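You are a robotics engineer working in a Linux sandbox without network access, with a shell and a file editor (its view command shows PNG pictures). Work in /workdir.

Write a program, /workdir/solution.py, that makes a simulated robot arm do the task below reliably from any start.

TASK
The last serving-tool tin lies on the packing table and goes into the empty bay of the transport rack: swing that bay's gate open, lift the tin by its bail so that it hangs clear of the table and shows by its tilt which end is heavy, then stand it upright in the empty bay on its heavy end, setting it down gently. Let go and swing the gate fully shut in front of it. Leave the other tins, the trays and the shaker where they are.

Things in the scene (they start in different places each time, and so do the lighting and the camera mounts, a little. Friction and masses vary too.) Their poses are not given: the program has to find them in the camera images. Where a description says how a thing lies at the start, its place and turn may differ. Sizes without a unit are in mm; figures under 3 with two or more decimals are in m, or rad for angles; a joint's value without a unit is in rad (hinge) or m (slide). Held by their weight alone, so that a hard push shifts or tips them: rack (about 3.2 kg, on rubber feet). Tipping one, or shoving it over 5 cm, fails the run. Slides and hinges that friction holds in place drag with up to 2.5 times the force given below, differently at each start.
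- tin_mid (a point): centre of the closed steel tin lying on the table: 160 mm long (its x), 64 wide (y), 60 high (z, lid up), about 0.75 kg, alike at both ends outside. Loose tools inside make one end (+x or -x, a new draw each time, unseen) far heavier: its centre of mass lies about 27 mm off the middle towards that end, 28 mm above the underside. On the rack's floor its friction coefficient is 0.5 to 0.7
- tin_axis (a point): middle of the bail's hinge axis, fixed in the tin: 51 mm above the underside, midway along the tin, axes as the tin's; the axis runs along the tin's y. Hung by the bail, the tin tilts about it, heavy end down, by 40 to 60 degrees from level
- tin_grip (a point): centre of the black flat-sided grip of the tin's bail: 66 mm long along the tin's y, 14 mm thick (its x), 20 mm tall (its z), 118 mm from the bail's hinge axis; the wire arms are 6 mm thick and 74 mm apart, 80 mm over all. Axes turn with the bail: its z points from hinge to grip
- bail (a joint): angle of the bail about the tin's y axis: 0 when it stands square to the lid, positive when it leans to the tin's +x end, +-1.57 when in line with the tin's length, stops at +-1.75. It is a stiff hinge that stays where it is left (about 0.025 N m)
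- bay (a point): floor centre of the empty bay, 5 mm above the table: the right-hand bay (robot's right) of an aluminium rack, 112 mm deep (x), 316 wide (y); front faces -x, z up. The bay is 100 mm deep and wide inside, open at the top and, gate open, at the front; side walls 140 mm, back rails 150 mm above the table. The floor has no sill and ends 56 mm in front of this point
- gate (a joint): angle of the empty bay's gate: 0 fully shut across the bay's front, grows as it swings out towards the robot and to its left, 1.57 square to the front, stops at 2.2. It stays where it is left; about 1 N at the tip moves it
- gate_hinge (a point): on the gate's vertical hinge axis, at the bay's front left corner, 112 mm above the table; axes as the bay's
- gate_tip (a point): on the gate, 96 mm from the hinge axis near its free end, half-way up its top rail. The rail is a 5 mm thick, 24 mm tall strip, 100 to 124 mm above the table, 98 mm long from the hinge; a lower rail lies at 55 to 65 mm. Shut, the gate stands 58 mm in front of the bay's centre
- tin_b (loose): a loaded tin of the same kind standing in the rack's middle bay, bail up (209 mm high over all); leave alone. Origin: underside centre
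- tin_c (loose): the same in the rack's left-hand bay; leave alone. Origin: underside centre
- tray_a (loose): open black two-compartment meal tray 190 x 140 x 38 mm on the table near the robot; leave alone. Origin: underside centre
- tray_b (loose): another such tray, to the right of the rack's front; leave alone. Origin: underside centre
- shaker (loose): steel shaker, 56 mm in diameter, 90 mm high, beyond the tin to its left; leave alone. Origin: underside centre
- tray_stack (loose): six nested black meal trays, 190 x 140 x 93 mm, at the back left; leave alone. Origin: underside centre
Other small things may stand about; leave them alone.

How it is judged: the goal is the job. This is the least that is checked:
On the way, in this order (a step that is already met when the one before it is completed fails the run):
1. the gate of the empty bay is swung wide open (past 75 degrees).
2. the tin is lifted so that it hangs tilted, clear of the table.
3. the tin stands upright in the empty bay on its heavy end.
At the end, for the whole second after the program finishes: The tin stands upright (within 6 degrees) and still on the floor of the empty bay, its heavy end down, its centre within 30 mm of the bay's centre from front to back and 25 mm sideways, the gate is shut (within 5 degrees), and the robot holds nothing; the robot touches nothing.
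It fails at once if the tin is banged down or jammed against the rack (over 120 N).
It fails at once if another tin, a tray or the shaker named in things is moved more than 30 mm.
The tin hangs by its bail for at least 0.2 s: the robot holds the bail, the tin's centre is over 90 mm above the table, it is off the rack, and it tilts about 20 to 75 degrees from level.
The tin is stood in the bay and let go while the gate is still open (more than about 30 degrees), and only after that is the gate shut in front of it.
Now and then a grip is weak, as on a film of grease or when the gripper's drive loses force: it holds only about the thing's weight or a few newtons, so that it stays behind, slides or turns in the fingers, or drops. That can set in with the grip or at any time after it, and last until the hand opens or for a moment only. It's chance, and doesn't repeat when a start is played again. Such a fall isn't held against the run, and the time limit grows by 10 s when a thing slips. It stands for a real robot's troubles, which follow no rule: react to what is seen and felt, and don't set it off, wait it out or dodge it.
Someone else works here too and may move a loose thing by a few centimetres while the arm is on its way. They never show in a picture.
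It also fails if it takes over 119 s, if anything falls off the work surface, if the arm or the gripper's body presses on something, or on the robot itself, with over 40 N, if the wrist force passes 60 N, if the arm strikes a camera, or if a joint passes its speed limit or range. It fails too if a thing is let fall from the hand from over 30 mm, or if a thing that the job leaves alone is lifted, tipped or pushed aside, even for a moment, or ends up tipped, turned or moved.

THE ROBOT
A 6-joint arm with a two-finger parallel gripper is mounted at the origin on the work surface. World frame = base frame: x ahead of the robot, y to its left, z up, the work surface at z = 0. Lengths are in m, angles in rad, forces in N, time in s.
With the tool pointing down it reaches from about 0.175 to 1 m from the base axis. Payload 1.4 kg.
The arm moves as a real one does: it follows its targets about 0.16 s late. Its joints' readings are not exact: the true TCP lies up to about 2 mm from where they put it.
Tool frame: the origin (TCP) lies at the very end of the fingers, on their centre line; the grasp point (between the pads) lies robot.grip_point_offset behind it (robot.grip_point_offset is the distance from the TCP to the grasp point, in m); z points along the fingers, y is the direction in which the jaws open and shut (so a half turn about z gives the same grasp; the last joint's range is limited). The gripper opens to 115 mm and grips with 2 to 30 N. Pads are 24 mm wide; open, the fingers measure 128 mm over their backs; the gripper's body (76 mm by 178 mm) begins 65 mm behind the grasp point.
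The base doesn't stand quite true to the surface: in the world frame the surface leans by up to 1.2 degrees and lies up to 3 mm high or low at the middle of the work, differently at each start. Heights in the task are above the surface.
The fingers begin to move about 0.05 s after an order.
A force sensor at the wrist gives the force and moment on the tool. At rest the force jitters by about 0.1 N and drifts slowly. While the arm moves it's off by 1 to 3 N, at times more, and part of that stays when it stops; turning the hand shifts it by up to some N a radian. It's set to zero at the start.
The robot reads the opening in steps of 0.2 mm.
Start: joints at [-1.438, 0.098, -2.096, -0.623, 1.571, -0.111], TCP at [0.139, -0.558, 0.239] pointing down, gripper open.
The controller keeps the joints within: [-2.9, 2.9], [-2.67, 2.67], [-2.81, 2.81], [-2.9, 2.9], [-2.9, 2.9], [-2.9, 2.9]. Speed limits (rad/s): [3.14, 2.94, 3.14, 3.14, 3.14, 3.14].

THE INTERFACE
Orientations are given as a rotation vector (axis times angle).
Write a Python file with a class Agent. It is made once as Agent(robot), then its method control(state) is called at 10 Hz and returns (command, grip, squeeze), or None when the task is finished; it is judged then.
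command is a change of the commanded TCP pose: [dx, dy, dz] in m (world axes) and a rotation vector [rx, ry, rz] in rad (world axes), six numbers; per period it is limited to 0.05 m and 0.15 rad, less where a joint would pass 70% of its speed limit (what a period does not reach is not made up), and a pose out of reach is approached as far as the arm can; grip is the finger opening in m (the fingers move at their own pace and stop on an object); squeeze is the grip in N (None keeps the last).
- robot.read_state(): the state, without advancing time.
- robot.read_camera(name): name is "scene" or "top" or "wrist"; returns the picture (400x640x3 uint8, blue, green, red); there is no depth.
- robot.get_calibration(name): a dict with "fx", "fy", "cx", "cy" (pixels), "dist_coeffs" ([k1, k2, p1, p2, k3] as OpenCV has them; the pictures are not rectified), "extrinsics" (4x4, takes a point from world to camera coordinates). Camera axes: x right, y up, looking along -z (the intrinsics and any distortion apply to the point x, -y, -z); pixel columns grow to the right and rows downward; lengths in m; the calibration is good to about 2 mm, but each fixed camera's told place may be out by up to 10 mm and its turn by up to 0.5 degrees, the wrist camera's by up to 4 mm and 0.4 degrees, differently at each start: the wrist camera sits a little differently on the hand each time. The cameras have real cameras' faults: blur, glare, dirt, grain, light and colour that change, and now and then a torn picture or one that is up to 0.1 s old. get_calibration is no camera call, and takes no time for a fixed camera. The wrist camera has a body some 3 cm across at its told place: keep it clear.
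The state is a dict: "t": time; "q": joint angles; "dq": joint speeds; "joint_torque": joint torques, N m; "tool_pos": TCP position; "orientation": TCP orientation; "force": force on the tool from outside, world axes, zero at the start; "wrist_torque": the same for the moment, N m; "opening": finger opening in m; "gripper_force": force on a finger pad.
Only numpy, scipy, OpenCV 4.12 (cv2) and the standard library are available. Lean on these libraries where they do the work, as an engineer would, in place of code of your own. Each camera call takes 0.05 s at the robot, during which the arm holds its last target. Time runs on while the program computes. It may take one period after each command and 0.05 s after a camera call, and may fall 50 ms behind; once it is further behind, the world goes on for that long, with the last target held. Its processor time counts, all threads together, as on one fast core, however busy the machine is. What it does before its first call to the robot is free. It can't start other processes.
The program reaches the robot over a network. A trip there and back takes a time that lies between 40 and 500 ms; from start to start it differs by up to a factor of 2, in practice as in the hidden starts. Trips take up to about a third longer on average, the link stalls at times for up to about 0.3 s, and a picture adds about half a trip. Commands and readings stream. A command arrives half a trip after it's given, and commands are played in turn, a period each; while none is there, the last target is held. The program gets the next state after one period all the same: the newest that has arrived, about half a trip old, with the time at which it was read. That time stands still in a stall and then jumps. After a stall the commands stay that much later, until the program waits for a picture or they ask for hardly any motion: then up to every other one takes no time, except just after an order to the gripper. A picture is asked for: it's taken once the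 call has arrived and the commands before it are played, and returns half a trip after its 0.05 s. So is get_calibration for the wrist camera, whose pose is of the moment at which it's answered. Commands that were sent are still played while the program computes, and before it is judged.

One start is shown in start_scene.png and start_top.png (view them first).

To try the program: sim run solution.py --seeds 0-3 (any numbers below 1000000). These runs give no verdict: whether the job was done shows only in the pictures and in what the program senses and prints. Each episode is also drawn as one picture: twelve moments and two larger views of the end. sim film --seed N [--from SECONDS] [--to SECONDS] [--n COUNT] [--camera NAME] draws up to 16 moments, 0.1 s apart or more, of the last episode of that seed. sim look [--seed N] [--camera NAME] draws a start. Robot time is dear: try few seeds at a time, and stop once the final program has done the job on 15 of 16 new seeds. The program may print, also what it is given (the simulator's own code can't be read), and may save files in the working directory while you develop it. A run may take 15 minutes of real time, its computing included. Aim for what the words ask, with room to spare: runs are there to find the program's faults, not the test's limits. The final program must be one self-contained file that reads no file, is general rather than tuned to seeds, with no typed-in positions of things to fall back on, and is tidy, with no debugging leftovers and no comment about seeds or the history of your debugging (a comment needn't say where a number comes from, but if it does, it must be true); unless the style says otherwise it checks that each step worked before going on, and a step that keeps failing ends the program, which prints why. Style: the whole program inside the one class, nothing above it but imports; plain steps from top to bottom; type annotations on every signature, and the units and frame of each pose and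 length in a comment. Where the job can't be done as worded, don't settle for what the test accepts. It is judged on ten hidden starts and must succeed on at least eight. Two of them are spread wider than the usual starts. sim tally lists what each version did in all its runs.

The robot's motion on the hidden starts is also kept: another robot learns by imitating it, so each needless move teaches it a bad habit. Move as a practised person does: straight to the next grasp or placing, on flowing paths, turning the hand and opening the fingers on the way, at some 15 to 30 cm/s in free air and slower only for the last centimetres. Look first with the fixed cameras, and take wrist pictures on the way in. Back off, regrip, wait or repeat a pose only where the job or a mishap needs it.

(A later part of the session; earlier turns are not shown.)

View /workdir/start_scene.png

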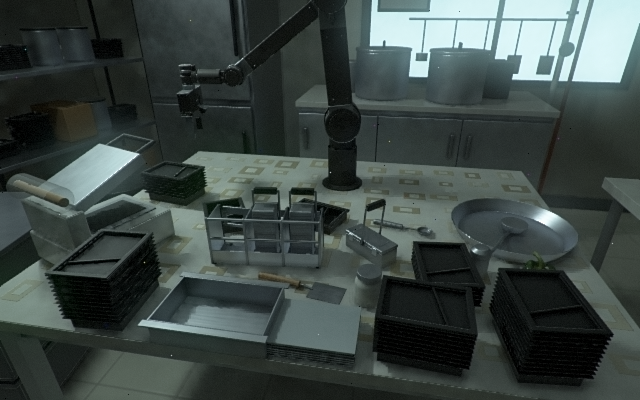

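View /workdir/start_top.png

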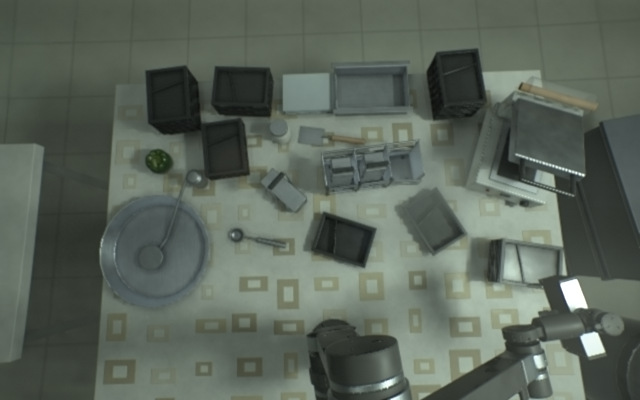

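```bash
cd /workdir && cat -n solution.py | sed -n 1,420p
```

```bash
cd /workdir && cat -n solution.py | sed -n 421,1000p
```

```text
     1	from itertools import product
     2	from types import SimpleNamespace
     3	from typing import Any, Callable, Generator, Sequence
     4	
     5	import cv2
     6	import numpy as np
     7	from scipy import ndimage
     8	from scipy.interpolate import make_interp_spline
     9	from scipy.spatial.transform import Rotation
    10	
    11	
    12	class Agent:
    13	    """Opens the rack's gate, stands the tin in the empty bay on its heavy end and shuts the gate.
    14	
    15	    Lengths are in m, angles in rad, forces in N and poses in the world frame, unless a comment says otherwise.
    16	    Bay frame: origin on the table under the empty bay's centre, x to its back, y to its left, z up.
    17	    Hand pose: [x, y, z of the TCP, yaw of the tool's x axis, lean about that axis from pointing down].
    18	    Rack pose: [x, y, z, yaw, roll, pitch of the bay frame, gate angle].
    19	    Tin pose: [x, y, z of the middle of the bail's hinge, yaw, roll, tilt (+x end down), bail's lean from upright].
    20	    A step that moves the arm is a generator: it yields one command per period.
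    21	    """
    22	
    23	    PERIOD = 0.1  # s
    24	    HINGE = np.array([-0.058, 0.052, 0.0])  # the gate's axis, m, bay frame
    25	    FLOOR = 0.005  # the bay's floor, m above the table
    26	    GATE_OPEN = 1.83  # rad
    27	    BAIL = 0.118  # from the bail's hinge to the centre of its grip, m
    28	    HALF_LENGTH = 0.080  # from the bail's hinge to an end of the tin, m
    29	    UNDERSIDE = 0.051  # from the bail's hinge to the tin's underside, m
    30	    BITE = 0.015  # how far the TCP reaches past the centre of the grip, m
    31	    CARRY = 0.065  # the hanging tin's lowest edge, m above the table: clear of the trays
    32	    SQUEEZE = 23.0  # N
    33	
    34	    def __init__(self, robot: Any) -> None:
    35	        self.robot = robot
    36	        self.random = np.random.default_rng(0)
    37	        self.rack_shape = self._shape(self._rack_parts(), self._rack_frames, 0.007)
    38	        self.rough_rack = self._shape(self._rack_parts(), self._rack_frames, 0.02)
    39	        self.tin_shape = self._shape(self._tin_parts(), self._tin_frames, 0.004)
    40	        self.rough_tin = self._shape(self._tin_parts(), self._tin_frames, 0.012)
    41	        self.fingers = self._shape(self._finger_parts(), self._finger_frames, 0.002)
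    42	
    43	        self.state = robot.read_state()
    44	        self.hand = np.zeros(5)  # the commanded hand pose
    45	        self._adopt_measured_pose()
    46	        self.opening, self.squeeze = 0.115, self.SQUEEZE  # m, N
    47	        self.cameras = {name: self._camera(name) for name in ("top", "scene", "wrist")}
    48	        self.rack, self.tin = np.zeros(7), np.zeros(7)  # their poses as last seen
    49	        self.unloaded = np.zeros(3)  # the force reading with an empty hand, N
    50	        self.last_held: np.ndarray | None = None  # x, y where the tin was last felt in the hand, m
    51	        self.disturbed = False  # whether the tin may no longer lie level
    52	        self.wrist_view: SimpleNamespace | None = None  # the newest one
    53	        self.steps = self._job()
    54	
    55	    def control(self, state: dict) -> tuple[np.ndarray, float, float] | None:
    56	        """One period: the next command of the job, or None when it has ended."""
    57	        self.state = state
    58	        try:
    59	            return next(self.steps), self.opening, self.squeeze
    60	        except StopIteration:
    61	            print("Done: the tin stands in its bay on its heavy end, and the gate is shut.")
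    62	        except RuntimeError as reason:
    63	            print(f"Gave up: {reason}.")
    64	        return None
    65	
    66	    # ------------------------------------------------------------------ the job
    67	
    68	    def _job(self) -> Generator:
    69	        """The whole task, from top to bottom."""
    70	        self._survey()
    71	        yield from self._open_gate()
    72	        for _ in range(5):
    73	            if ((yield from self._grasp_bail())
    74	                    and (yield from self._lift_tin())
    75	                    and (yield from self._carry_tin())
    76	                    and (yield from self._stand_tin())
    77	                    and (yield from self._release_tin())):
    78	                break
    79	            yield from self._find_lost_tin()
    80	            if self._stands_in_bay():
    81	                break
    82	            if self.rack[6] < 1.45:
    83	                yield from self._open_gate()
    84	        else:
    85	            raise RuntimeError("the tin could not be stood in the bay")
    86	        yield from self._shut_gate()
    87	
    88	    def _survey(self) -> None:
    89	        """Calibrate the wrist camera on the fingers; find the rack and the tin with the fixed cameras."""
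    90	        wrist = self.cameras["wrist"]
    91	        wrist.extrinsics = wrist.extrinsics @ self._tool(self.state)  # from here on: tool to camera
    92	        for _ in range(3):
    93	            view = self._view("wrist", wrist.extrinsics)
    94	            shift, found = self._fit([view], self.fingers, np.array([0, 0, 0, self.state["opening"]]), [0.003] * 3 + [0])
    95	            if found.mean() > 0.35:
    96	                wrist.extrinsics = wrist.extrinsics @ self._pose(shift[:3])
    97	                break
    98	        else:
    99	            print("The fingers do not show well: the wrist camera keeps its told place.")
   100	
   101	        for _ in range(3):
   102	            views = self._fixed_views()
   103	            poses = [np.array([0.55, -0.1, 0, yaw, 0, 0, 0.2]) for yaw in np.arange(-0.77, 0.8, 0.07)]
   104	            guesses = [guess for view in views for guess in
   105	                       self._peaks(*self._search([view], self.rough_rack, poses, (0.35, 0.5), 0.005), 3)]
   106	            doubt = [0.007, 0.007, 0.003, 0.03, 0.008, 0.008, 0.25]
   107	            fits = [self._fit(views, self.rough_rack, guess, doubt) for guess in guesses]
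   108	            self.rack, found = max(fits, key=lambda fit: fit[1][0])
   109	            if found[0] > 0.38:
   110	                self.rack, _ = self._fit(views, self.rough_rack, self.rack, doubt, align=True)
   111	                if self._find_tin(views):
   112	                    return
   113	        raise RuntimeError("the fixed cameras do not show the rack and the tin")
   114	
   115	    def _find_tin(self, views: list[SimpleNamespace]) -> bool:
   116	        """Look for the tin lying anywhere within reach."""
   117	        poses = [np.array([0.5, 0.1, self.UNDERSIDE, yaw, 0, 0, 0]) for yaw in np.arange(24) * np.pi / 24]
   118	        score, values = self._search(views, self.rough_tin, poses, (0.35, 0.55), 0.005, np.arange(-12, 13) * 0.06)
   119	        x, y, _ = self._to_bay(values).T
   120	        score[((np.abs(x) < 0.08) & (y > -0.08) & (y < 0.29)).T] = -1  # the rack and its tins
   121	        self.tin, found = self._best_fit(views, self.rough_tin, self._peaks(score, values, 8),
   122	                                         [0.004, 0.004, 0.003, 0.06, 0.008, 0.008, 0.08])
   123	        return found.min() > 0.28
   124	
   125	    def _open_gate(self) -> Generator:
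   126	        """Reach behind the gate with shut fingers and draw it round."""
   127	        self.opening = 0.0
   128	        for attempt in range(3):
   129	            over = self._in_bay(-0.05, -0.035, 0.235)
   130	            yield from self._move([self._raised(0.235), over] if attempt else [over])
   131	            yield from self._see_rack()
   132	            start = self.rack[6]
   133	            if start > 1.6:
   134	                return
   135	            behind = self._at_gate(start, 0.072, -0.024, 0.106)
   136	            sweep = [self._at_gate(angle, 0.074, -0.011, 0.106) for angle in np.linspace(start, self.GATE_OPEN, 12)]
   137	            away = self._at_gate(self.GATE_OPEN, 0.074, -0.015, 0.175)
   138	            if (yield from self._move([behind + [0, 0, 0.06, 0, 0], behind, *sweep[1:], away],
   139	                                      speed=0.18, rounding=0.005, stop=self._bump(12))):
   140	                self.rack[6] = self.GATE_OPEN
   141	                yield from self._look()
   142	                if self._check_rack(0.5) and self.rack[6] > 1.6:
   143	                    return
   144	            print("The gate is not seen open: going back to it.")
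   145	        raise RuntimeError("the gate does not open")
   146	
   147	    def _grasp_bail(self) -> Generator:
   148	        """Go over the tin, look at it closely and close the fingers on the flat sides of its grip."""
   149	        # Either end may be the heavy one, so the first grasp lies between the two yaws that the bay may call for.
   150	        over = self._over_tin(self.hand[3] if self.disturbed else self.rack[3] - 0.3)
   151	        over = self._over_tin(self._reachable_yaw(over[3], np.pi, over, over[3]))
   152	        route = [over]
   153	        if np.linalg.norm(over[:2] - self.hand[:2]) > 0.2:  # rise first, and pass in front of the other tins
   154	            x, y, _ = (2 * self._to_bay(self.hand) + self._to_bay(over)) / 3
   155	            route.insert(0, np.r_[self._in_bay(min(-0.14, x), y, 0.25)[:3], (2 * self.hand[3:] + over[3:]) / 3])
   156	        yield from self._move(route, opening=(0.25, 0.06))
   157	        if not (yield from self._see_resting_tin()):
   158	            return False
   159	        if self._bail_fallen():
   160	            yield from self._raise_bail()
   161	            if not (yield from self._see_resting_tin()) or self._bail_fallen():
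   162	                return False
   163	        self.unloaded = self.state["force"].copy()
   164	        clear = 0.025 + 0.03 * abs(np.sin(self.tin[4]))  # m from the grip's centre to just above its top
   165	        route = [self._at_grip(clear, self.hand[3]), self._at_grip(-self.BITE, self.hand[3])]
   166	        if not self._in_reach(route[-1]):
   167	            raise RuntimeError("the bail lies too near the robot's base")
   168	        if not (yield from self._move(route, speed=0.15, arrival=0.015, stop=self._bump(7))):
   169	            print("The fingers met something on the way to the bail.")
   170	            return False
   171	        self.opening = 0.0
   172	        self.squeeze = self.SQUEEZE if abs(self.tin[4]) < 0.2 else 9.0  # on its side it must swivel as it rises
   173	        yield from self._wait(lambda: self.state["opening"] < 0.022 and self.state["gripper_force"] > 6, 1.5)
   174	        if not 0.010 < self.state["opening"] < 0.022:
   175	            print("The fingers missed the bail.")
   176	            return False
   177	        return True
   178	
   179	    def _raise_bail(self) -> Generator:
   180	        """Pinch a bail that has fallen over and swing it nearly upright, letting its grip roll between the pads."""
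   181	        print("The bail has fallen over: raising it.")
   182	        yaw, arc = self._nearest(self.tin[3] - np.pi / 2, self.hand[3]), []
   183	        for lean in np.linspace(self.tin[6], 0.15 * np.sign(self.tin[6]), 12):
   184	            grip = self._tin_frames(np.r_[self.tin[:6], lean])[1] @ [0, 0, self.BAIL, 1]
   185	            arc.append(np.r_[grip[:3] - [0, 0, 0.012], yaw, 0])
   186	        self.opening = 0.04
   187	        if (yield from self._move([arc[0] + [0, 0, 0.045, 0, 0], arc[0]], speed=0.15, arrival=0.03, stop=self._bump(7))):
   188	            self.opening, self.squeeze = 0.0, 2.5
   189	            yield from self._wait(lambda: self.state["opening"] < 0.027, 1.0)
   190	            yield from self._move(arc[1:], speed=0.12, rounding=0.004, stop=self._bump(14))
   191	            self.tin[6] = lean
   192	            self.opening = 0.06
   193	            yield from self._wait(lambda: self.state["opening"] > 0.028, 1.0)
   194	        yield from self._move([self.hand + [0, 0, 0.04, 0, 0], self._over_tin(yaw)], speed=0.2)
   195	
   196	    def _lift_tin(self) -> Generator:
   197	        """Lift the tin clear, bringing the bail upright, and see by its tilt which end is heavy."""
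   198	        reach = self.BAIL - self.BITE
   199	        upright = np.r_[self.tin[:3] + [0, 0, reach], self.hand[3], 0]
   200	        halfway = (self.hand + upright) / 2
   201	        halfway[:3] = self.tin[:3] + reach * (halfway[:3] - self.tin[:3]) / np.linalg.norm(halfway[:3] - self.tin[:3])
   202	        route = [halfway + [0, 0, 0.01, 0, 0], upright + [0, 0, 0.025, 0, 0], upright]
   203	        route[2][2] = max(self.rack[2] + self.CARRY + self._hang(0.9)[1] + reach, upright[2] + 0.07)
   204	        x, y, _ = self._to_bay(self.tin)
   205	        if x > -0.07 and abs(y) < 0.05:  # out of the bay: the heavy end needs room to swing
   206	            route[1][:2], route[2][:2] = self._in_bay(min(x, -0.03), 0, 0)[:2], self._in_bay(-0.09, 0, 0)[:2]
   207	        yield from self._move(route, speed=0.14, acceleration=0.35, stop=self._dropped)
   208	        expected = [np.r_[self.hand[:3] - [0, 0, reach], self.hand[3] + np.pi / 2, 0, tilt, 0] for tilt in (-0.95, 0.95)]
   209	        if not (yield from self._see_hanging_tin(expected)):
   210	            print("The bail slipped out of the fingers during the lift.")
   211	            return False
   212	        self.squeeze = self.SQUEEZE
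   213	        return True
   214	
   215	    def _carry_tin(self) -> Generator:
   216	        """Carry the tin round the open gate to the bay's mouth, turning its heavy end to the front."""
   217	        yaw = self._reachable_yaw(self.hand[3] + self.rack[3] - self.tin[3], 2 * np.pi, self.rack, self.hand[3])
   218	        height = self.CARRY + self._hang(self.tin[5])[1] + self.hand[2] - self.tin[2]
   219	        x, y, _ = self._to_bay(self.hand)
   220	        stops = [(-0.245, 0.09), (-0.225, 0), (-0.125, 0)]  # m, bay frame: by the gate's tip, in line, at the mouth
   221	        if y < 0.09:
   222	            stops = stops[2:] if abs(y) < 0.035 and abs(yaw - self.hand[3]) < 0.6 else stops[1:]
   223	        route = [np.r_[self._in_bay(*stop, height)[:3], yaw, 0] for stop in stops]
   224	        clear = -0.165 if y > 0.25 else -0.235
   225	        if x > clear and len(route) > 1:  # get away from the rack before turning
   226	            route.insert(0, np.r_[self._in_bay(clear, y, height)[:3], self.hand[3:]])
   227	        turn = yaw - self.hand[3]
   228	        hinge = self._pose(route[-1][:3], turn) @ np.r_[self.tin[:3] - self.hand[:3], 1]
   229	        expected = np.r_[hinge[:3], self.tin[3] + turn, self.tin[4:]]
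   230	        yield from self._move(route, acceleration=0.4, rounding=0.02, stop=self._dropped)
   231	        if not (yield from self._see_hanging_tin([expected])):
   232	            print("The tin slipped out of the fingers on the way.")
   233	            return False
   234	        self._check_rack(1)
   235	        return True
   236	
   237	    def _stand_tin(self) -> Generator:
   238	        """Touch the heavy end's edge down in the bay and roll the tin upright over it."""
   239	        to_tcp = self.hand[:3] - self.tin[:3]  # from the bail's hinge, m
   240	        yaw = self.hand[3] + (self.rack[3] - self.tin[3] + np.pi) % (2 * np.pi) - np.pi
   241	        tilt, hanging = self.tin[5], self.state["force"][2]
   242	        weight = self.unloaded[2] - hanging
   243	        first, last = -0.041, -0.030  # the edge's x in the bay frame, m: drawn along a little, it cannot wedge
   244	        felt = [hanging]  # the upward force in each period of the descent, N
   245	
   246	        def holding(angle: float, edge: float, gap: float) -> np.ndarray:
   247	            """The hand pose with the tin tilted by angle (rad), its edge at x = edge and `gap` over the floor (m)."""
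   248	            ahead, below = self._hang(angle)
   249	            return np.r_[self._in_bay(edge - ahead, 0, self.FLOOR + gap + below)[:3] + to_tcp, yaw, 0]
   250	
   251	        def gap_now() -> float:
   252	            """The edge's height over the floor as seen, m."""
   253	            return self.state["tool_pos"][2] - holding(tilt, first, 0)[2]
   254	
   255	        def bears(load: float) -> bool:
   256	            """Whether the floor bears over `load` N of the tin, or the tin is gone."""
   257	            return self._dropped() or self.state["force"][2] - hanging > load
   258	
   259	        def touches() -> bool:
   260	            """Whether the edge has landed. A small jump in force counts only in the slow, quiet last stretch."""
   261	            felt.append(self.state["force"][2])
   262	            return bears(6) or (gap_now() < 0.004 and felt[-1] - np.median(felt[-7:-1]) > 2.2)
   263	
   264	        if (yield from self._move([holding(tilt, first - 0.004, 0.035), holding(tilt, first, -0.016)],
   265	                                  speed=0.12, rounding=0.01, arrival=0.018, creep=0.009, stop=touches)):
   266	            yield from self._wait(touches, 0.5)
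   267	        gap = gap_now() + 0.001
   268	        arc = [holding(angle, edge, gap) for angle, edge in np.linspace((tilt, first), (np.pi / 2, last), 12)]
   269	        yield from self._move(arc[1:], speed=0.055, rounding=0.001, stop=lambda: bears(35))
   270	        yield from self._wait(lambda: bears(weight + 3), 0.3)
   271	        if (yield from self._move([holding(np.pi / 2, last + 0.008, gap - 0.01)], speed=0.01,
   272	                                  stop=lambda: bears(weight - 2))):
   273	            yield from self._wait(lambda: bears(weight - 2), 0.5)
   274	        if self._dropped():
   275	            print("The tin slipped out of the fingers in the bay.")
   276	            return False
   277	        if not bears(1):
   278	            raise RuntimeError("the bay's floor does not take the tin's weight")
   279	        return True
   280	
   281	    def _release_tin(self) -> Generator:
   282	        """Let go, rise clear of the bail and check that the tin stands where it should."""
   283	        self.opening = 0.045
   284	        yield from self._wait(lambda: self.state["opening"] > 0.018, 1.0)
   285	        yield from self._move([self._raised(0.245)], speed=0.15)
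   286	        guess = np.r_[self._in_bay(0.021, 0, self.FLOOR + self.HALF_LENGTH)[:3], self.rack[3], 0, np.pi / 2, 0]
   287	        for _ in range(2):
   288	            yield from self._look()
   289	            view = self.wrist_view
   290	            view.blockers.append((self.rack_shape.solids, self._rack_frames(self.rack)))
   291	            self.tin, found = self._fit([view], self.tin_shape, guess, [0.006, 0.004, 0.002, 0.04, 0.015, 0.04, 0.08])
   292	            view.blockers.pop()
   293	            if found[0] > 0.33 and self._stands_in_bay():
   294	                self._check_rack(0.5)
   295	                return True
   296	        print("The tin does not stand properly.")
   297	        return False
   298	
   299	    def _find_lost_tin(self) -> Generator:
   300	        """After a mishap: look down on where the tin was last held, and find it however it came to rest."""
   301	        centre = self.tin[:2] if self.last_held is None else self.last_held
   302	        self.last_held, self.disturbed, self.opening = None, True, 0.115
   303	        yield from self._settle()
   304	        self._adopt_measured_pose()
   305	        # Slope of the tin's length and roll about it, rad: level or on its side, perhaps on a tray, or on end.
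   306	        postures = [*product((0, 0.24, -0.24), (0, 0.4, -0.4, 0.8, -0.8, 1.15, -1.15, 1.45, -1.45)),
   307	                    (np.pi / 2, 0), (-np.pi / 2, 0)]
   308	        views, earlier = [], []
   309	        for forward, sideways in ((0.02, 0), (0, 0.06), (0.04, -0.06), (0, 0)):  # m, along the tool's x and across
   310	            spot = self._pose((*centre, self.rack[2] + 0.31), self.hand[3]) @ [forward, sideways, 0, 1]
   311	            yaw = self._reachable_yaw(self.hand[3], 0.1, spot, self.hand[3])
   312	            yield from self._move([self._raised(0.25), np.r_[spot[:3], yaw, 0]])
   313	            yield from self._look()
   314	            views = [*views[-1:], self.wrist_view]
   315	            tin, found = self._fallen_fits(views, centre, postures[:1], [])[-1]
   316	            sure = found[0] > 0.52 and found[1] > 0.4 and np.abs(tin[4:6]).max() < 0.15
   317	            if not sure:  # any other posture must show in two views, as a tray's edges can pass for the tin's in one
   318	                earlier = self._fallen_fits(views, centre, postures, [tin for tin, _ in earlier])
   319	                tin, found = earlier[-1]
   320	                sure = found.min() > 0.35 and len(views) > 1
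   321	            if sure:
   322	                self.tin = tin
   323	                x, y, _ = self._to_bay(tin)
   324	                if np.hypot(x + 0.11, y - 0.06) < 0.2:  # near enough to have knocked the gate
   325	                    self._check_rack(0.3, np.arange(0.4, 2.2, 0.2))
   326	                return
   327	            centre = tin[:2]
   328	        if not self._find_tin(self._fixed_views()):
   329	            raise RuntimeError("the tin cannot be found")
   330	
   331	    def _shut_gate(self) -> Generator:
   332	        """Push the gate shut with the fingertips, the hand leaning away from the tins' bails."""
   333	        yaw = self._reachable_yaw(self.rack[3] - np.pi / 2, np.pi, self.rack, self.hand[3])
   334	        side = np.sign(np.sin(self.rack[3] - yaw))
   335	
   336	        def pushing(angle: float, clearance: float = 0, height: float = 0.110) -> np.ndarray:
   337	            """The hand pose with the fingertips `clearance` m outside the gate at an angle (rad), `height` m up."""
   338	            outside = 0.0025 + 0.0067 * abs(np.cos(angle)) + 0.012 * abs(np.sin(angle)) + clearance
   339	            lean = side * np.interp(angle, (0.2, 1.4), (0.42, 0.2))
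   340	            return np.r_[self._at_gate(angle, 0.076, outside, height)[:3], yaw, lean]
   341	
   342	        for attempt in range(3):
   343	            start = self.rack[6]
   344	            route = [pushing(start, 0.018, 0.19), pushing(start, 0.016)]
   345	            if attempt == 0:
   346	                route.insert(0, (2 * pushing(start, 0.018, 0.245) + self.hand) / 3)
   347	            route += [pushing(angle) for angle in np.linspace(start, 0, 14)[1:-1]] + [pushing(0, -0.0015 * attempt)]
   348	            yield from self._move(route, speed=0.18, rounding=0.007, arrival=0.006, creep=0.02,
   349	                                  opening=(0.05, 0.0), stop=self._bump(14))
   350	            yield np.zeros(6)  # the arm lags: let it reach the stop
   351	            yield from self._move([pushing(0, 0.02, 0.125), pushing(0, 0.03, 0.2)], speed=0.15)
   352	            for _ in range(2):
   353	                yield from self._look()
   354	                if self._check_rack(1, (0, 0.15, 0.4)) and self.rack[6] < 0.055:
   355	                    return
   356	            print("The gate is not seen shut: pushing it again.")
   357	        raise RuntimeError("the gate does not shut")
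   358	
   359	    # ------------------------------------------------------------------ looking at the things
   360	
   361	    def _see_rack(self) -> Generator:
   362	        """Measure the rack's pose in a wrist picture, searching some cm around where it is expected."""
   363	        for attempt in range(3):
   364	            yield from self._look()
   365	            views = [self.wrist_view]
   366	            poses = [self.rack + [0, 0, 0, turn, 0, 0, 0] for turn in (-0.06, -0.03, 0, 0.03, 0.06)]
   367	            guesses = [self.rack, *self._peaks(*self._search(views, self.rough_rack, poses, (0.045, 0.045), 0.003), 1)]
   368	            if attempt:  # the gate may stand anywhere
   369	                guesses = [np.r_[guess[:6], angle] for guess in guesses for angle in np.arange(0.1, 2.2, 0.3)]
   370	            rack, found = self._best_fit(views, self.rack_shape, guesses, [0.005, 0.005, 0.004, 0.02, 0.008, 0.008, 0.2])
   371	            if found[0] > 0.33 and found[1] > (0.27, 0.24, 0.2)[attempt]:
   372	                self.rack = rack
   373	                return
   374	        raise RuntimeError("the wrist camera does not show the rack and its gate")
   375	
   376	    def _check_rack(self, leeway: float, angles: Sequence[float] = ()) -> bool:
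   377	        """Refine the rack's pose in the last wrist view, past the tin, and say whether the gate was seen.
   378	
   379	        leeway scales how far the rack may be shifted; angles (rad) are gate angles to try in place of the known one.
   380	        """
   381	        view = self.wrist_view
   382	        view.blockers.append((self.tin_shape.solids + [0, 0, 0, 0, 0.004, 0.004, 0.004], self._tin_frames(self.tin)))
   383	        guesses = [np.r_[self.rack[:6], angle] for angle in angles] or [self.rack]
   384	        doubt = np.r_[leeway * np.array([0.002, 0.002, 0.0012, 0.005, 0.003, 0.003]), 0.09]
   385	        rack, found = self._best_fit([view], self.rack_shape, guesses, doubt)
   386	        if found[0] > 0.33:
   387	            self.rack[:6] = rack[:6]
   388	        if found.min() > 0.23:
   389	            self.rack[6] = rack[6]
   390	        return found.min() > 0.23
   391	
   392	    def _see_resting_tin(self) -> Generator:
   393	        """Update the resting tin's pose from a wrist picture, allowing for it to have been moved a little."""
   394	        for _ in range(2):
   395	            yield from self._look()
   396	            views = [self.wrist_view]
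   397	            poses = [self.tin + [0, 0, 0, turn, 0, 0, 0] for turn in np.arange(-5, 6) * 0.07]
   398	            leans = self.tin[6] - self.tin[5] + np.arange(-14, 15) * 0.035
   399	            guesses = [self.tin, *self._peaks(*self._search(views, self.rough_tin, poses, (0.07, 0.07), 0.003, leans), 2)]
   400	            if self.disturbed:
   401	                if np.abs(self.tin[4:6]).max() < 0.35:  # it may have settled flat since
   402	                    level = np.r_[self.tin[:2], self.rack[2] + self.UNDERSIDE, self.tin[3], 0, 0, self.tin[6]]
   403	                    poses = [level + [0, 0, 0, turn, 0, 0, 0] for turn in np.arange(-5, 6) * 0.07]
   404	                    guesses += self._peaks(*self._search(views, self.rough_tin, poses, (0.07, 0.07), 0.003, leans), 1)
   405	                tin, found = max((self._fit_fallen_tin(views, guess, 0.5) for guess in guesses), key=self._worth)
   406	            else:
   407	                tin, found = self._best_fit(views, self.tin_shape, guesses, [0.003, 0.003, 0.005, 0.04, 0.01, 0.01, 0.04])
   408	            if found[0] > 0.35 and found[1] > 0.28:
   409	                self.tin = tin
   410	                return True
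   411	        print("The tin is not where it was.")
   412	        return False
   413	
   414	    def _fallen_fits(self, views: list[SimpleNamespace], centre: np.ndarray, postures: list[tuple[float, float]],
   415	                     earlier: list[np.ndarray]) -> list[tuple[np.ndarray, np.ndarray]]:
   416	        """The best few fits, best last, of a tin near centre (x, y in m) in one of the postures or earlier poses."""
   417	        corners = self.tin_shape.edges[self.tin_shape.edges[:, 0] == 0, 1:4]
   418	        guesses = list(earlier)
   419	        for slope, roll in postures:
   420	            turn = Rotation.from_euler("YX", [slope, roll])
```

```text
   421	            height = self.rack[2] + 0.006 - turn.apply(corners)[:, 2].min()
   422	            poses = [np.r_[centre, height, turn.as_euler("ZXY") + [yaw, 0, 0], 0] for yaw in np.arange(24) * np.pi / 24]
   423	            leans = [lean for lean in np.linspace(-1.75, 1.75, 36)
   424	                     if height + self.BAIL * turn.apply([np.sin(lean), 0, np.cos(lean)])[2] > 0.01]
   425	            score, values = self._search(views[-1:], self.rough_tin, poses, (0.15, 0.15), 0.005, leans)
   426	            x, y, _ = self._to_bay(values).T
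   427	            score[((np.abs(x) < 0.06) & (y > 0.055) & (y < 0.27)).T] = -1  # the other two tins
   428	            guesses += self._peaks(score, values, 2)
   429	        fits = sorted((self._fit_fallen_tin(views, guess, 1) for guess in guesses), key=self._worth)
   430	        guesses = [tin for tin, _ in fits[-3:]]
   431	        for tin, _ in sorted(fits, key=lambda fit: fit[1][0])[-3:]:  # the body may be right and the bail wrong
   432	            score, values = self._search(views, self.rough_tin, [tin], (0.004, 0.004), 0.003, np.linspace(-1.75, 1.75, 71))
   433	            guesses += self._peaks(score, values, 1)
   434	        return sorted((self._fit_fallen_tin(views, guess, 0.6) for guess in guesses), key=self._worth)
   435	
   436	    def _fit_fallen_tin(self, views: list[SimpleNamespace], guess: np.ndarray, doubt: float) -> tuple[np.ndarray, np.ndarray]:
   437	        """Fit a tin that may lie any way up, by turning the guess about the world's axes; doubt scales the leeway."""
   438	        body, bail = self._pose(-guess[:3]) @ self._tin_frames(guess)
   439	
   440	        def frames(change: np.ndarray) -> np.ndarray:
   441	            """The guess's frames, shifted (m) and turned (rad), with the bail swung further (rad)."""
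   442	            return self._pose(guess[:3] + change[:3], *change[3:6]) @ np.array([body, bail @ self._pose(pitch=change[6])])
   443	
   444	        shape = SimpleNamespace(edges=self.tin_shape.edges, solids=self.tin_shape.solids, frames=frames)
   445	        change, found = self._fit(views, shape, np.zeros(7), doubt * np.array([0.005, 0.005, 0.009, 0.06, 0.11, 0.11, 0.07]))
   446	        yaw, roll, tilt = Rotation.from_matrix(frames(change)[0, :3, :3]).as_euler("ZXY")
   447	        lean = (tilt + guess[6] - guess[5] + change[6] + np.pi) % (2 * np.pi) - np.pi
   448	        return np.r_[guess[:3] + change[:3], yaw, roll, tilt, lean], found
   449	
   450	    def _see_hanging_tin(self, expected: list[np.ndarray]) -> Generator:
   451	        """Measure how the tin hangs, starting from expected poses; afterwards its +x end is the heavy one.
   452	
   453	        Returns False if the hand holds nothing.
   454	        """
   455	        for attempt in range(3):
   456	            if self._dropped():
   457	                return False
   458	            yield from self._look()
   459	            if self._dropped() or self.unloaded[2] - self.state["force"][2] < 3:
   460	                return False
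   461	            # The grip may have slid down and along (m) and swivelled (rad) between the pads.
   462	            slips = product((0, 0.013), (0,), (0,)) if attempt == 0 else product(
   463	                (-0.01, 0.003, 0.016), (-0.012, 0, 0.012), (-0.15, 0, 0.15))
   464	            guesses = []
   465	            for tin, (down, along, swivel) in product(expected, slips):
   466	                grip = self._tin_frames(tin)[1] @ [0, along, self.BAIL - down, 1]
   467	                hinge = self._pose(grip[:3], tin[3], tin[4] + swivel, tin[6]) @ [0, 0, -self.BAIL, 1]
   468	                guesses.append(np.r_[hinge[:3], tin[3], tin[4] + swivel, tin[5:]])
   469	            doubt = (1 + attempt / 2) * np.array([0.003, 0.003, 0.004, 0.01, 0.025, 0.1, 0.025])
   470	            tin, found = self._best_fit([self.wrist_view], self.tin_shape, guesses, doubt)
   471	            if found[0] > (0.42, 0.36, 0.28)[attempt] and 0.45 < abs(tin[5]) < 1.3:
   472	                self.tin = tin if tin[5] > 0 else self._reversed(tin)
   473	                return True
   474	        raise RuntimeError("the tin is held, but its tilt cannot be seen")
   475	
   476	    def _stands_in_bay(self) -> bool:
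   477	        """Whether the tin, as last seen, stands on end near the middle of the bay."""
   478	        body = self._tin_frames(self.tin)[0]
   479	        x, y, _ = self._to_bay(body @ [0, 0, -0.021, 1])
   480	        return abs(body[2, 0]) > np.cos(0.15) and abs(x) < 0.024 and abs(y) < 0.02
   481	
   482	    def _bail_fallen(self) -> bool:
   483	        """Whether the bail has fallen too far over for the hand to line up with it."""
   484	        slant = np.arcsin(abs(self._tin_frames(self.tin)[1, 2, 0]))
   485	        return slant - abs(self._at_grip(-self.BITE, 0)[4]) > 0.25
   486	
   487	    # ------------------------------------------------------------------ places
   488	
   489	    def _in_bay(self, x: float, y: float, z: float) -> np.ndarray:
   490	        """The hand pose at a point of the bay frame (m), pointing down with the jaws along the bay's x."""
   491	        return np.r_[(self._rack_frames(self.rack)[0] @ [x, y, z, 1])[:3], self.rack[3] - np.pi / 2, 0]
   492	
   493	    def _to_bay(self, pose: np.ndarray) -> np.ndarray:
   494	        """The place of a world pose, or of an array of them, in the bay frame, m."""
   495	        bay = self._rack_frames(self.rack)[0]
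   496	        return (pose[..., :3] - bay[:3, 3]) @ bay[:3, :3]
   497	
   498	    def _at_gate(self, angle: float, radius: float, outside: float, height: float) -> np.ndarray:
   499	        """The hand pose by the gate at an angle (rad): m along it, m outside it and m over the table.
   500	
   501	        The hand turns partly with the gate, which keeps its body away from the next bay's tin.
   502	        """
   503	        point = self._pose(self.HINGE, -angle) @ [-outside, -radius, height, 1]
   504	        return self._in_bay(*point[:3]) - [0, 0, 0, 0.4 * angle, 0]
   505	
   506	    def _at_grip(self, above: float, near: float) -> np.ndarray:
   507	        """The hand pose with the TCP `above` m short of the grip's centre and the yaw nearest `near` (rad).
   508	
   509	        The hand leans to lie square to the grip's flat sides, up to 0.5 rad and as far as there is room.
   510	        """
   511	        bail = self._tin_frames(self.tin)[1]
   512	        across = bail[:3, 0]
   513	        yaw = self._nearest(np.arctan2(across[1], across[0]) - np.pi / 2, near)
   514	        square = np.arctan(across[2] / (across[:2] @ [-np.sin(yaw), np.cos(yaw)]))
   515	        for lean in np.linspace(np.clip(square, -0.5, 0.5), 0, 6):
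   516	            grip = self._pose((bail @ [0, 0, self.BAIL, 1])[:3], yaw, lean)
   517	            hand = np.r_[(grip @ [0, 0, above, 1])[:3], yaw, lean]
   518	            if self._in_reach(hand) and self._clears_tins(hand):
   519	                break
   520	        return hand
   521	
   522	    def _over_tin(self, near: float) -> np.ndarray:
   523	        """The hand pose for the close look on the way to the grip, with the yaw nearest `near` (rad)."""
   524	        if self._bail_fallen():
   525	            spot = self._tin_frames(self.tin)[1] @ [0, 0, 0.6 * self.BAIL, 1]
   526	            return np.r_[spot[:2], self.tin[2] + 0.19, self._nearest(self.tin[3] - np.pi / 2, near), 0]
   527	        return self._at_grip(0.075 + 0.09 * abs(np.sin(self.tin[4])), near)
   528	
   529	    def _raised(self, height: float) -> np.ndarray:
   530	        """The present hand pose, moved up to at least `height` m over the table."""
   531	        return np.r_[self.hand[:2], max(self.hand[2], self.rack[2] + height), self.hand[3:]]
   532	
   533	    def _hang(self, tilt: float) -> tuple[float, float]:
   534	        """How far the heavy end's lower edge lies ahead of and below the bail's hinge (m) at a tilt (rad)."""
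   535	        return (self.HALF_LENGTH * np.cos(tilt) - self.UNDERSIDE * np.sin(tilt),
   536	                self.HALF_LENGTH * np.sin(tilt) + self.UNDERSIDE * np.cos(tilt))
   537	
   538	    @staticmethod
   539	    def _reversed(tin: np.ndarray) -> np.ndarray:
   540	        """The same tin pose, with the other end called +x."""
   541	        return tin * [1, 1, 1, 1, -1, -1, -1] + [0, 0, 0, np.pi, 0, 0, 0]
   542	
   543	    @staticmethod
   544	    def _nearest(yaw: float, near: float) -> float:
   545	        """Of the hand yaws that give the same grasp as `yaw`, the nearest to `near` (rad)."""
   546	        return yaw + np.pi * np.round((near - yaw) / np.pi)
   547	
   548	    def _in_reach(self, hand: np.ndarray) -> bool:
   549	        """Whether a hand pose is far enough from the shoulder for the elbow, which cannot fold flat."""
   550	        back = self._pose(hand[:3], hand[3], hand[4])
   551	        wrist = (back @ [0, 0, 0.212, 1])[:3]  # the arm's lengths here, in m, are fitted to its joint readings
   552	        radius = np.hypot(wrist[0], wrist[1])
   553	        pitch = np.arctan2(-back[:2, 2] @ wrist[:2] / radius, back[2, 2])
   554	        return np.hypot(radius - 0.007 - 0.168 * np.cos(pitch), wrist[2] - 0.277 - 0.168 * np.sin(pitch)) > 0.155
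   555	
   556	    def _clears_tins(self, hand: np.ndarray) -> bool:
   557	        """Whether the gripper's body, at a hand pose, stays off the bails of the two tins in the rack."""
   558	        face = np.array([(x, y, 0.0765, 1) for x in (-0.038, 0, 0.038) for y in np.linspace(-0.089, 0.089, 9)])  # m
   559	        x, y, z = self._to_bay(face @ self._pose(hand[:3], hand[3], hand[4]).T).T
   560	        return not ((x > -0.06) & (x < 0.015) & (y > 0.045) & (y < 0.27) & (z < 0.225)).any()
   561	
   562	    @staticmethod
   563	    def _reachable_yaw(yaw: float, repeat: float, place: np.ndarray, near: float) -> float:
   564	        """Of the hand yaws `repeat` apart, the nearest to `near` that the last joint allows at a world place (rad)."""
   565	        base = np.arctan2(place[1], place[0]) - 0.065 / np.hypot(place[0], place[1])  # the first joint's angle there
   566	        options = yaw + repeat * np.arange(-3, 4)
   567	        excess = np.maximum(np.abs(base - options) - 2.5, 0)
   568	        return options[np.argmin(np.abs(options - near) + 100 * excess)]
   569	
   570	    # ------------------------------------------------------------------ moving and feeling
   571	
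   572	    def _move(self, route: list[np.ndarray], speed: float = 0.27, acceleration: float = 0.6, rounding: float = 0.015,
   573	              arrival: float = 0, creep: float = 0.05, opening: tuple[float, float] | None = None,
   574	              stop: Callable[[], bool] | None = None) -> Generator:
   575	        """Flow through the hand poses of a route, rounding its corners over `rounding` m.
   576	
   577	        speed is in m/s and acceleration in m/s2; the last `arrival` m go at `creep` m/s. opening is
   578	        (share of the way, m) at which the fingers are reset. Returns False if stop() cut the move short.
   579	        """
   580	        weights = np.array([1, 1, 1, 0.21, 0.21])  # m per rad, so that turning limits the pace too
   581	        corners = np.array([self.hand, *route]) * weights
   582	
   583	        def lengths(points: np.ndarray) -> np.ndarray:
   584	            """Distance along a line of weighted poses, m."""
   585	            steps = np.diff(points, axis=0)
   586	            return np.r_[0, np.cumsum(np.maximum(np.linalg.norm(steps[:, :3], axis=1),
   587	                                                 np.linalg.norm(steps[:, 3:], axis=1)) + 1e-9)]
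   588	
   589	        along = lengths(corners)
   590	        count = int(along[-1] / 0.001) + 5
   591	        path = make_interp_spline(along, corners, k=1)(np.linspace(0, along[-1], count))
   592	        pad = int(4 * rounding / 0.001) + 1
   593	        padded = np.pad(path, ((pad, pad), (0, 0)), "reflect", reflect_type="odd")
   594	        path = ndimage.gaussian_filter1d(padded, rounding / 0.001, axis=0)[pad:-pad]
   595	        along = lengths(path)
   596	        bend = np.linalg.norm(np.gradient(np.gradient(path[:, :3], along, axis=0), along, axis=0), axis=1)
   597	        limit = np.minimum(speed, np.sqrt(1.5 * acceleration / (bend + 1e-6)))
   598	        limit[along[-1] - along < arrival] = creep
   599	        limit[[0, -1]] = 0
   600	        pace = np.sqrt((limit ** 2 + 2 * acceleration * np.abs(along[:, None] - along)).min(1))
   601	        times = np.r_[0, np.cumsum(2 * np.diff(along) / (pace[1:] + pace[:-1]))]
   602	        ticks = np.linspace(0, 1, int(times[-1] / self.PERIOD) + 2)[1:]
   603	        for share, target in zip(ticks, make_interp_spline(times, path / weights, k=1)(ticks * times[-1])):
   604	            if stop is not None and stop():
   605	                return False
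   606	            if opening is not None and share >= opening[0]:
   607	                self.opening = opening[1]
   608	            turn = Rotation.from_euler("ZX", [target[3], np.pi + target[4]])
   609	            command = np.r_[target[:3] - self.hand[:3], (turn * self.turn.inv()).as_rotvec()]
   610	            self.hand, self.turn = target, turn
   611	            yield command
   612	        return True
   613	
   614	    def _wait(self, done: Callable[[], bool], longest: float) -> Generator:
   615	        """Hold still until done(), for at most `longest` s."""
   616	        for _ in range(round(longest / self.PERIOD)):
   617	            if done():
   618	                return
   619	            yield np.zeros(6)
   620	
   621	    def _settle(self) -> Generator:
   622	        """Let the arm come to rest."""
   623	        yield from self._wait(lambda: np.abs(self.state["dq"]).max() < 0.03
   624	                              and np.linalg.norm(self.state["tool_pos"] - self.hand[:3]) < 0.005, 1.2)
   625	
   626	    def _look(self) -> Generator:
   627	        """Let the arm come to rest and take a wrist view."""
   628	        yield from self._settle()
   629	        self.wrist_view = self._view("wrist")
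   630	        self._adopt_measured_pose()
   631	
   632	    def _adopt_measured_pose(self) -> None:
   633	        """Count further commands from where the resting hand is measured to be, which takes out its sag."""
   634	        self.turn = Rotation.from_rotvec(self.state["orientation"])  # the commanded orientation
   635	        yaw, _, roll = self.turn.as_euler("ZYX")
   636	        yaw += 2 * np.pi * np.round((self.hand[3] - yaw) / (2 * np.pi))
   637	        self.hand = np.r_[self.state["tool_pos"], yaw, roll % (2 * np.pi) - np.pi]
   638	
   639	    def _bump(self, limit: float) -> Callable[[], bool]:
   640	        """A test for the wrist force having changed by over `limit` N from what it is now."""
   641	        before = self.state["force"].copy()
   642	        return lambda: np.linalg.norm(self.state["force"] - before) > limit
   643	
   644	    def _dropped(self) -> bool:
< truncated lines 225-344 >
...nBlur((slope ** 2).sum(2), (0, 0), 6))
   765	        return SimpleNamespace(name=name, light=light, slope=slope / (0.012 + 0.6 * busy)[..., None],
   766	                               matrix=lens.matrix @ to_camera[:3], eye=np.linalg.inv(to_camera)[:3, 3],
   767	                               blockers=blockers, focal=lens.matrix[0, 0], evidence={},
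   768	                               play=0.1 if name == "wrist" else 3.0)
   769	
   770	    @staticmethod
   771	    def _project(view: SimpleNamespace, points: np.ndarray) -> np.ndarray:
   772	        """Pixels of world points (m)."""
   773	        rays = points @ view.matrix[:, :3].T + view.matrix[:, 3]
   774	        return rays[..., :2] / np.maximum(rays[..., 2:], 1e-3)
   775	
   776	    @staticmethod
   777	    def _hidden(eye: np.ndarray, points: np.ndarray, solids: np.ndarray, frames: np.ndarray) -> np.ndarray:
   778	        """Which world points (m) lie behind one of the solids, seen from eye."""
   779	        poses = frames[solids[:, 0].astype(int)]
   780	        start = np.einsum("bji,bj->bi", poses[:, :3, :3], eye - poses[:, :3, 3]) - solids[:, 1:4]
   781	        inverse = 1 / (poses[:, :3, :3].transpose(0, 2, 1) @ (points - eye).T + 1e-12)
   782	        middle, half = -start[..., None] * inverse, solids[:, 4:, None] * np.abs(inverse)
   783	        enter, leave = (middle - half).max(1), (middle + half).min(1)
   784	        return ((enter < leave) & (enter < 1) & (leave > 0)).any(0)
   785	
   786	    def _outline(self, view: SimpleNamespace, shape: SimpleNamespace, values: np.ndarray,
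   787	                 in_picture: bool = True) -> SimpleNamespace:
   788	        """The shape's visible edge points: link, place in the link and in the world (m), pixel and normal."""
   789	        frames = shape.frames(values)
   790	        link = shape.edges[:, 0].astype(int)
   791	        turn, origin = frames[link, :3, :3], frames[link, :3, 3]
   792	        points = np.einsum("nij,nj->ni", turn, shape.edges[:, 1:4]) + origin
   793	        along = np.einsum("nij,nj->ni", turn, shape.edges[:, 4:7])
   794	        across = np.cross(along, points - view.eye)
   795	        across_length = np.linalg.norm(across, axis=1, keepdims=True)
   796	        points += shape.edges[:, 7:] * across / (across_length + 1e-9)
   797	        pixels = self._project(view, points)
   798	        tangent = self._project(view, points + 0.001 * along) - pixels
   799	        normal = tangent[:, ::-1] * [1, -1] / (np.linalg.norm(tangent, axis=1, keepdims=True) + 1e-9)
   800	        keep = across_length[:, 0] > 0.3 * np.linalg.norm(points - view.eye, axis=1)
   801	        keep &= ~self._hidden(view.eye, points, shape.solids, frames)
   802	        if in_picture:
   803	            keep &= ((pixels > 4) & (pixels < np.array(view.light.shape[::-1]) - 5)).all(1)
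   804	            for solids, poses in view.blockers:
   805	                keep &= ~self._hidden(view.eye, points, solids, poses)
   806	        local = np.einsum("nji,nj->ni", turn, points - origin)
   807	        return SimpleNamespace(link=link[keep], local=local[keep], points=points[keep],
   808	                               pixels=pixels[keep], normal=normal[keep])
   809	
   810	    @staticmethod
   811	    def _edge_strength(across: np.ndarray, along: np.ndarray) -> np.ndarray:
   812	        """From 0 to 1: how clearly a gradient runs across an expected edge and not along it."""
   813	        clear = np.maximum(np.abs(across) - 1.5 * np.abs(along), 0)
   814	        return clear ** 2 / (clear ** 2 + 0.5)
   815	
   816	    def _evidence(self, view: SimpleNamespace, place: np.ndarray, cell: float) -> list[np.ndarray]:
   817	        """Pictures of edges in eight directions and of thin dark things, for a search in `cell` m steps near a place."""
   818	        pixels_per_m = view.focal / np.linalg.norm(place - view.eye)
   819	        slack = 0.6 * cell * pixels_per_m
   820	        spread = np.ones((2 * int(0.5 + slack) + 1,) * 2, np.uint8)
   821	        pictures = []
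   822	        for angle in np.arange(8) * np.pi / 8:
   823	            c, s = np.float32([np.cos(angle), np.sin(angle)])
   824	            edge = self._edge_strength(view.slope @ [c, s], view.slope @ [-s, c])
   825	            edge = cv2.GaussianBlur(cv2.dilate(edge, spread), (0, 0), 0.7)
   826	            pictures.append(edge - 0.7 * cv2.blur(edge, (21, 21)))
   827	        width = 2 * int(0.025 * pixels_per_m) + 1
   828	        dark = cv2.morphologyEx(view.light, cv2.MORPH_BLACKHAT, np.ones((width, width), np.uint8))
   829	        return pictures + [cv2.GaussianBlur(np.minimum(dark / 0.6, 1), (0, 0), 0.7)]
   830	
   831	    def _search(self, views: list[SimpleNamespace], shape: SimpleNamespace, poses: list[np.ndarray],
   832	                reach: Sequence[float], cell: float, leans: Sequence[float] = ()) -> tuple[np.ndarray, np.ndarray]:
   833	        """Slide the shape over the table in `cell` m steps, up to reach (x, y in m) from poses at one place.
   834	
   835	        With leans (rad from square to the lid) the shape is a tin, whose bail is looked for at each.
   836	        Returns the best score in each cell and the pose that gave it.
   837	        """
   838	        margin, size = int(0.3 / cell), (2 * np.array(reach) / cell).astype(int) + 1
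   839	        corner = poses[0][:2] - cell * (size // 2 + margin)
   840	        for view in views:
   841	            if cell not in view.evidence:
   842	                view.evidence[cell] = self._evidence(view, poses[0][:3], cell)
   843	        layers = {}
   844	
   845	        def total(index: int, points: np.ndarray, kinds: np.ndarray) -> np.ndarray:
   846	            """One view's mean evidence over each group of world points (m), for each shift of them."""
   847	            found = np.zeros((len(points), *size), np.float32)
   848	            cells = np.rint((points - [*corner, 0]) / cell).astype(int) - [*size // 2, 0]
   849	            for sums, places, group in zip(found, cells.tolist(), kinds.tolist()):
   850	                for (i, j, level), kind in zip(places, group):
   851	                    if (index, level, kind) not in layers:
   852	                        plane = [[0, cell, corner[0]], [cell, 0, corner[1]], [0, 0, level * cell], [0, 0, 1]]
   853	                        layers[index, level, kind] = cv2.warpPerspective(
   854	                            views[index].evidence[cell][kind], views[index].matrix @ plane,
   855	                            tuple(size[::-1] + 2 * margin), flags=cv2.WARP_INVERSE_MAP)
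   856	                    sums += layers[index, level, kind][i:i + size[0], j:j + size[1]]
   857	            return found / max(points.shape[1], 1)
   858	
   859	        def direction(normals: np.ndarray) -> np.ndarray:
   860	            """Which of the eight edge pictures goes with each normal in the picture."""
   861	            return np.rint(np.arctan2(normals[..., 1], normals[..., 0]) * 8 / np.pi).astype(int) % 8
   862	
   863	        # Four points on the grip and three on each arm, m in the bail's frame, then in the tin's for each lean.
   864	        marks = [(0, y, self.BAIL) for y in (-0.026, -0.009, 0.009, 0.026)]
   865	        marks += [(0, y, z) for y in (-0.037, 0.037) for z in (0.04, 0.07, 0.1)]
   866	        bails = np.array([Rotation.from_euler("y", lean).apply(marks) for lean in leans])
   867	        best, values = np.full(size, -1.0, np.float32), np.zeros((*size, 7))
   868	        for pose in poses:
   869	            score, joint = 0, np.full(size, pose[6])
   870	            for index, view in enumerate(views):
   871	                seen = self._outline(view, shape, pose, in_picture=False)
   872	                body = seen.link == 0
   873	                score = score + total(index, seen.points[None, body], direction(seen.normal[None, body]))
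   874	                if len(leans):
   875	                    points = bails @ self._pose(pose[:3], *pose[3:6])[:3, :3].T + pose[:3]
   876	                    arms = self._project(view, points[:, [6, 9]]) - self._project(view, points[:, [4, 7]])
   877	                    kinds = np.c_[np.full((len(leans), 4), 8), np.repeat(direction(arms[..., ::-1] * [1, -1]), 3, axis=1)]
   878	                    score = score + 0.9 * total(index, points, kinds)
   879	            if len(leans):
   880	                joint = pose[5] + np.asarray(leans)[score.argmax(0)]
   881	            better = score.max(0) > best
   882	            best[better], values[better] = score.max(0)[better], pose
   883	            values[better, 6] = joint[better]
   884	        values[..., :2] += cell * (np.indices(size).transpose(1, 2, 0) - size // 2)
   885	        return best, values
   886	
   887	    @staticmethod
   888	    def _peaks(score: np.ndarray, values: np.ndarray, count: int) -> list[np.ndarray]:
   889	        """The parameters at the highest local maxima of a search."""
   890	        top = np.argwhere(score == cv2.dilate(score, np.ones((7, 7), np.uint8)))
   891	        return [values[i, j] for i, j in top[np.argsort(-score[tuple(top.T)])[:count]]]
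   892	
   893	    def _best_fit(self, views: list[SimpleNamespace], shape: SimpleNamespace, guesses: list[np.ndarray],
   894	                  doubt: Sequence[float]) -> tuple[np.ndarray, np.ndarray]:
   895	        """The fit that finds most of the shape, of those from several guesses."""
   896	        return max((self._fit(views, shape, guess, doubt) for guess in guesses), key=self._worth)
   897	
   898	    @staticmethod
   899	    def _worth(fit: tuple[np.ndarray, np.ndarray]) -> float:
   900	        """A fit's rank, from the shares of the body's and the hinged part's edges that it found."""
   901	        body, hinged = fit[1]
   902	        return (body + 0.05) * (hinged + 0.2)
   903	
   904	    def _fit(self, views: list[SimpleNamespace], shape: SimpleNamespace, guess: np.ndarray,
   905	             doubt: Sequence[float], align: bool = False) -> tuple[np.ndarray, np.ndarray]:
   906	        """Fit the shape's edges to the pictures; doubt is the standard deviation of each guessed parameter.
   907	
   908	        Each fixed camera's picture may also shift, as its calibration is rough; with align it keeps that shift.
   909	        Returns the parameters and, for each link, the share of its edges that was found.
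   910	        """
   911	        count, reach = len(guess), 20
   912	        offsets = np.arange(-2 * reach, 2 * reach + 1) / 2
   913	        shifts = [view.play for view in views for _ in range(2)]
   914	        doubt = np.r_[np.maximum(doubt, 1e-6), shifts]
   915	        state = np.zeros(len(doubt))
   916	        for turn in range(3):
   917	            # Edge evidence along each point's normal, and how each parameter moves the point along it.
   918	            values = guess + (state * doubt)[:count]
   919	            nudged = np.array([shape.frames(values + step) for step in 0.01 * np.diag(doubt[:count])])
   920	            peaks, moves, links = [], [], []
   921	            for index, view in enumerate(views):
   922	                seen = self._outline(view, shape, values)
   923	                if len(seen.link) < 4:
   924	                    continue
   925	                own = slice(count + 2 * index, count + 2 * index + 2)
   926	                poses = nudged[:, seen.link]
   927	                moved = np.einsum("pnij,nj->pni", poses[..., :3, :3], seen.local) + poses[..., :3, 3]
   928	                move = np.zeros((len(seen.link), len(doubt)))
   929	                move[:, :count] = 100 * ((self._project(view, moved) - seen.pixels) * seen.normal).sum(2).T
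   930	                move[:, own] = seen.normal * doubt[own]
   931	                lines = (seen.pixels + (state * doubt)[own])[:, None] + offsets[:, None] * seen.normal[:, None]
   932	                slope = cv2.remap(view.slope, lines.astype(np.float32), None, cv2.INTER_CUBIC)
   933	                across = np.abs((slope * seen.normal[:, None]).sum(2))
   934	                along = (slope * (seen.normal[:, None, ::-1] * [1, -1])).sum(2)
   935	                peaks.append(self._edge_strength(across, along) * (across >= ndimage.maximum_filter1d(across, 3)))
   936	                moves.append(move)
   937	                links.append(seen.link)
   938	            if not peaks:
   939	                return guess, np.zeros(2)
   940	            peaks, moves, links = np.vstack(peaks), np.vstack(moves), np.concatenate(links)
   941	            rows = np.arange(len(peaks)) * len(offsets)
   942	
   943	            def read(table: np.ndarray, trials: np.ndarray) -> np.ndarray:
   944	                """Each point's entry in a table over the offsets, for each trial state."""
   945	                columns = np.clip(2 * ((trials - state) @ moves.T) + 2 * reach + 0.5, 0, 4 * reach)
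   946	                return table.ravel()[rows + columns.astype(int)]
   947	
   948	            def merit(near: np.ndarray, trials: np.ndarray) -> np.ndarray:
   949	                """Edges found, less the cost of straying from the guess."""
   950	                return read(np.minimum(near, 1), trials).sum(1) - 0.8 * (trials ** 2).sum(1)
   951	
   952	            # Many starts, drawn to ever nearer edges; the best one is kept.
   953	            trials = state + self.random.normal(size=(1200 if turn == 0 else 200, len(doubt))) / (1 + 2 * turn)
   954	            trials[0] = state
   955	            for width in (2.5, 1.5, 0.9)[min(turn, 1):]:
   956	                kernel = np.exp(-0.5 * ((offsets[:, None] - offsets) / width) ** 2)
   957	                near = peaks @ kernel
   958	                target = (peaks * offsets) @ kernel / (near + 1e-9)
   959	                trials = np.vstack([trials[:1], trials[1:][np.argsort(-merit(near, trials[1:]))[:24]]])
   960	                for _ in range(4):
   961	                    weight = read(near / (near + 0.25), trials) / (1.6 * width ** 2)
   962	                    weighted = weight[:, None, :] * moves.T
   963	                    pull = weighted @ (read(target, trials) + moves @ state)[..., None]
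   964	                    trials = np.linalg.solve(weighted @ moves + np.eye(len(doubt)), pull)[..., 0]
   965	            winner = trials[merit(near, trials).argmax()]
   966	            found = read(np.minimum(near, 1), winner[None])[0]
   967	            state = winner
   968	        if align:
   969	            for view, shift in zip(views, (state * doubt)[count:].reshape(-1, 2)):
   970	                view.matrix[:2] += np.outer(shift, view.matrix[2])
   971	                view.play = 1.0
   972	        fewest = len(views) * np.minimum(0.2 * np.bincount(shape.edges[:, 0].astype(int)), 45)  # a glimpse counts less
   973	        shares = np.bincount(links, found, 2) / np.maximum(np.bincount(links, minlength=2), fewest)
   974	        return guess + (state * doubt)[:count], shares
```

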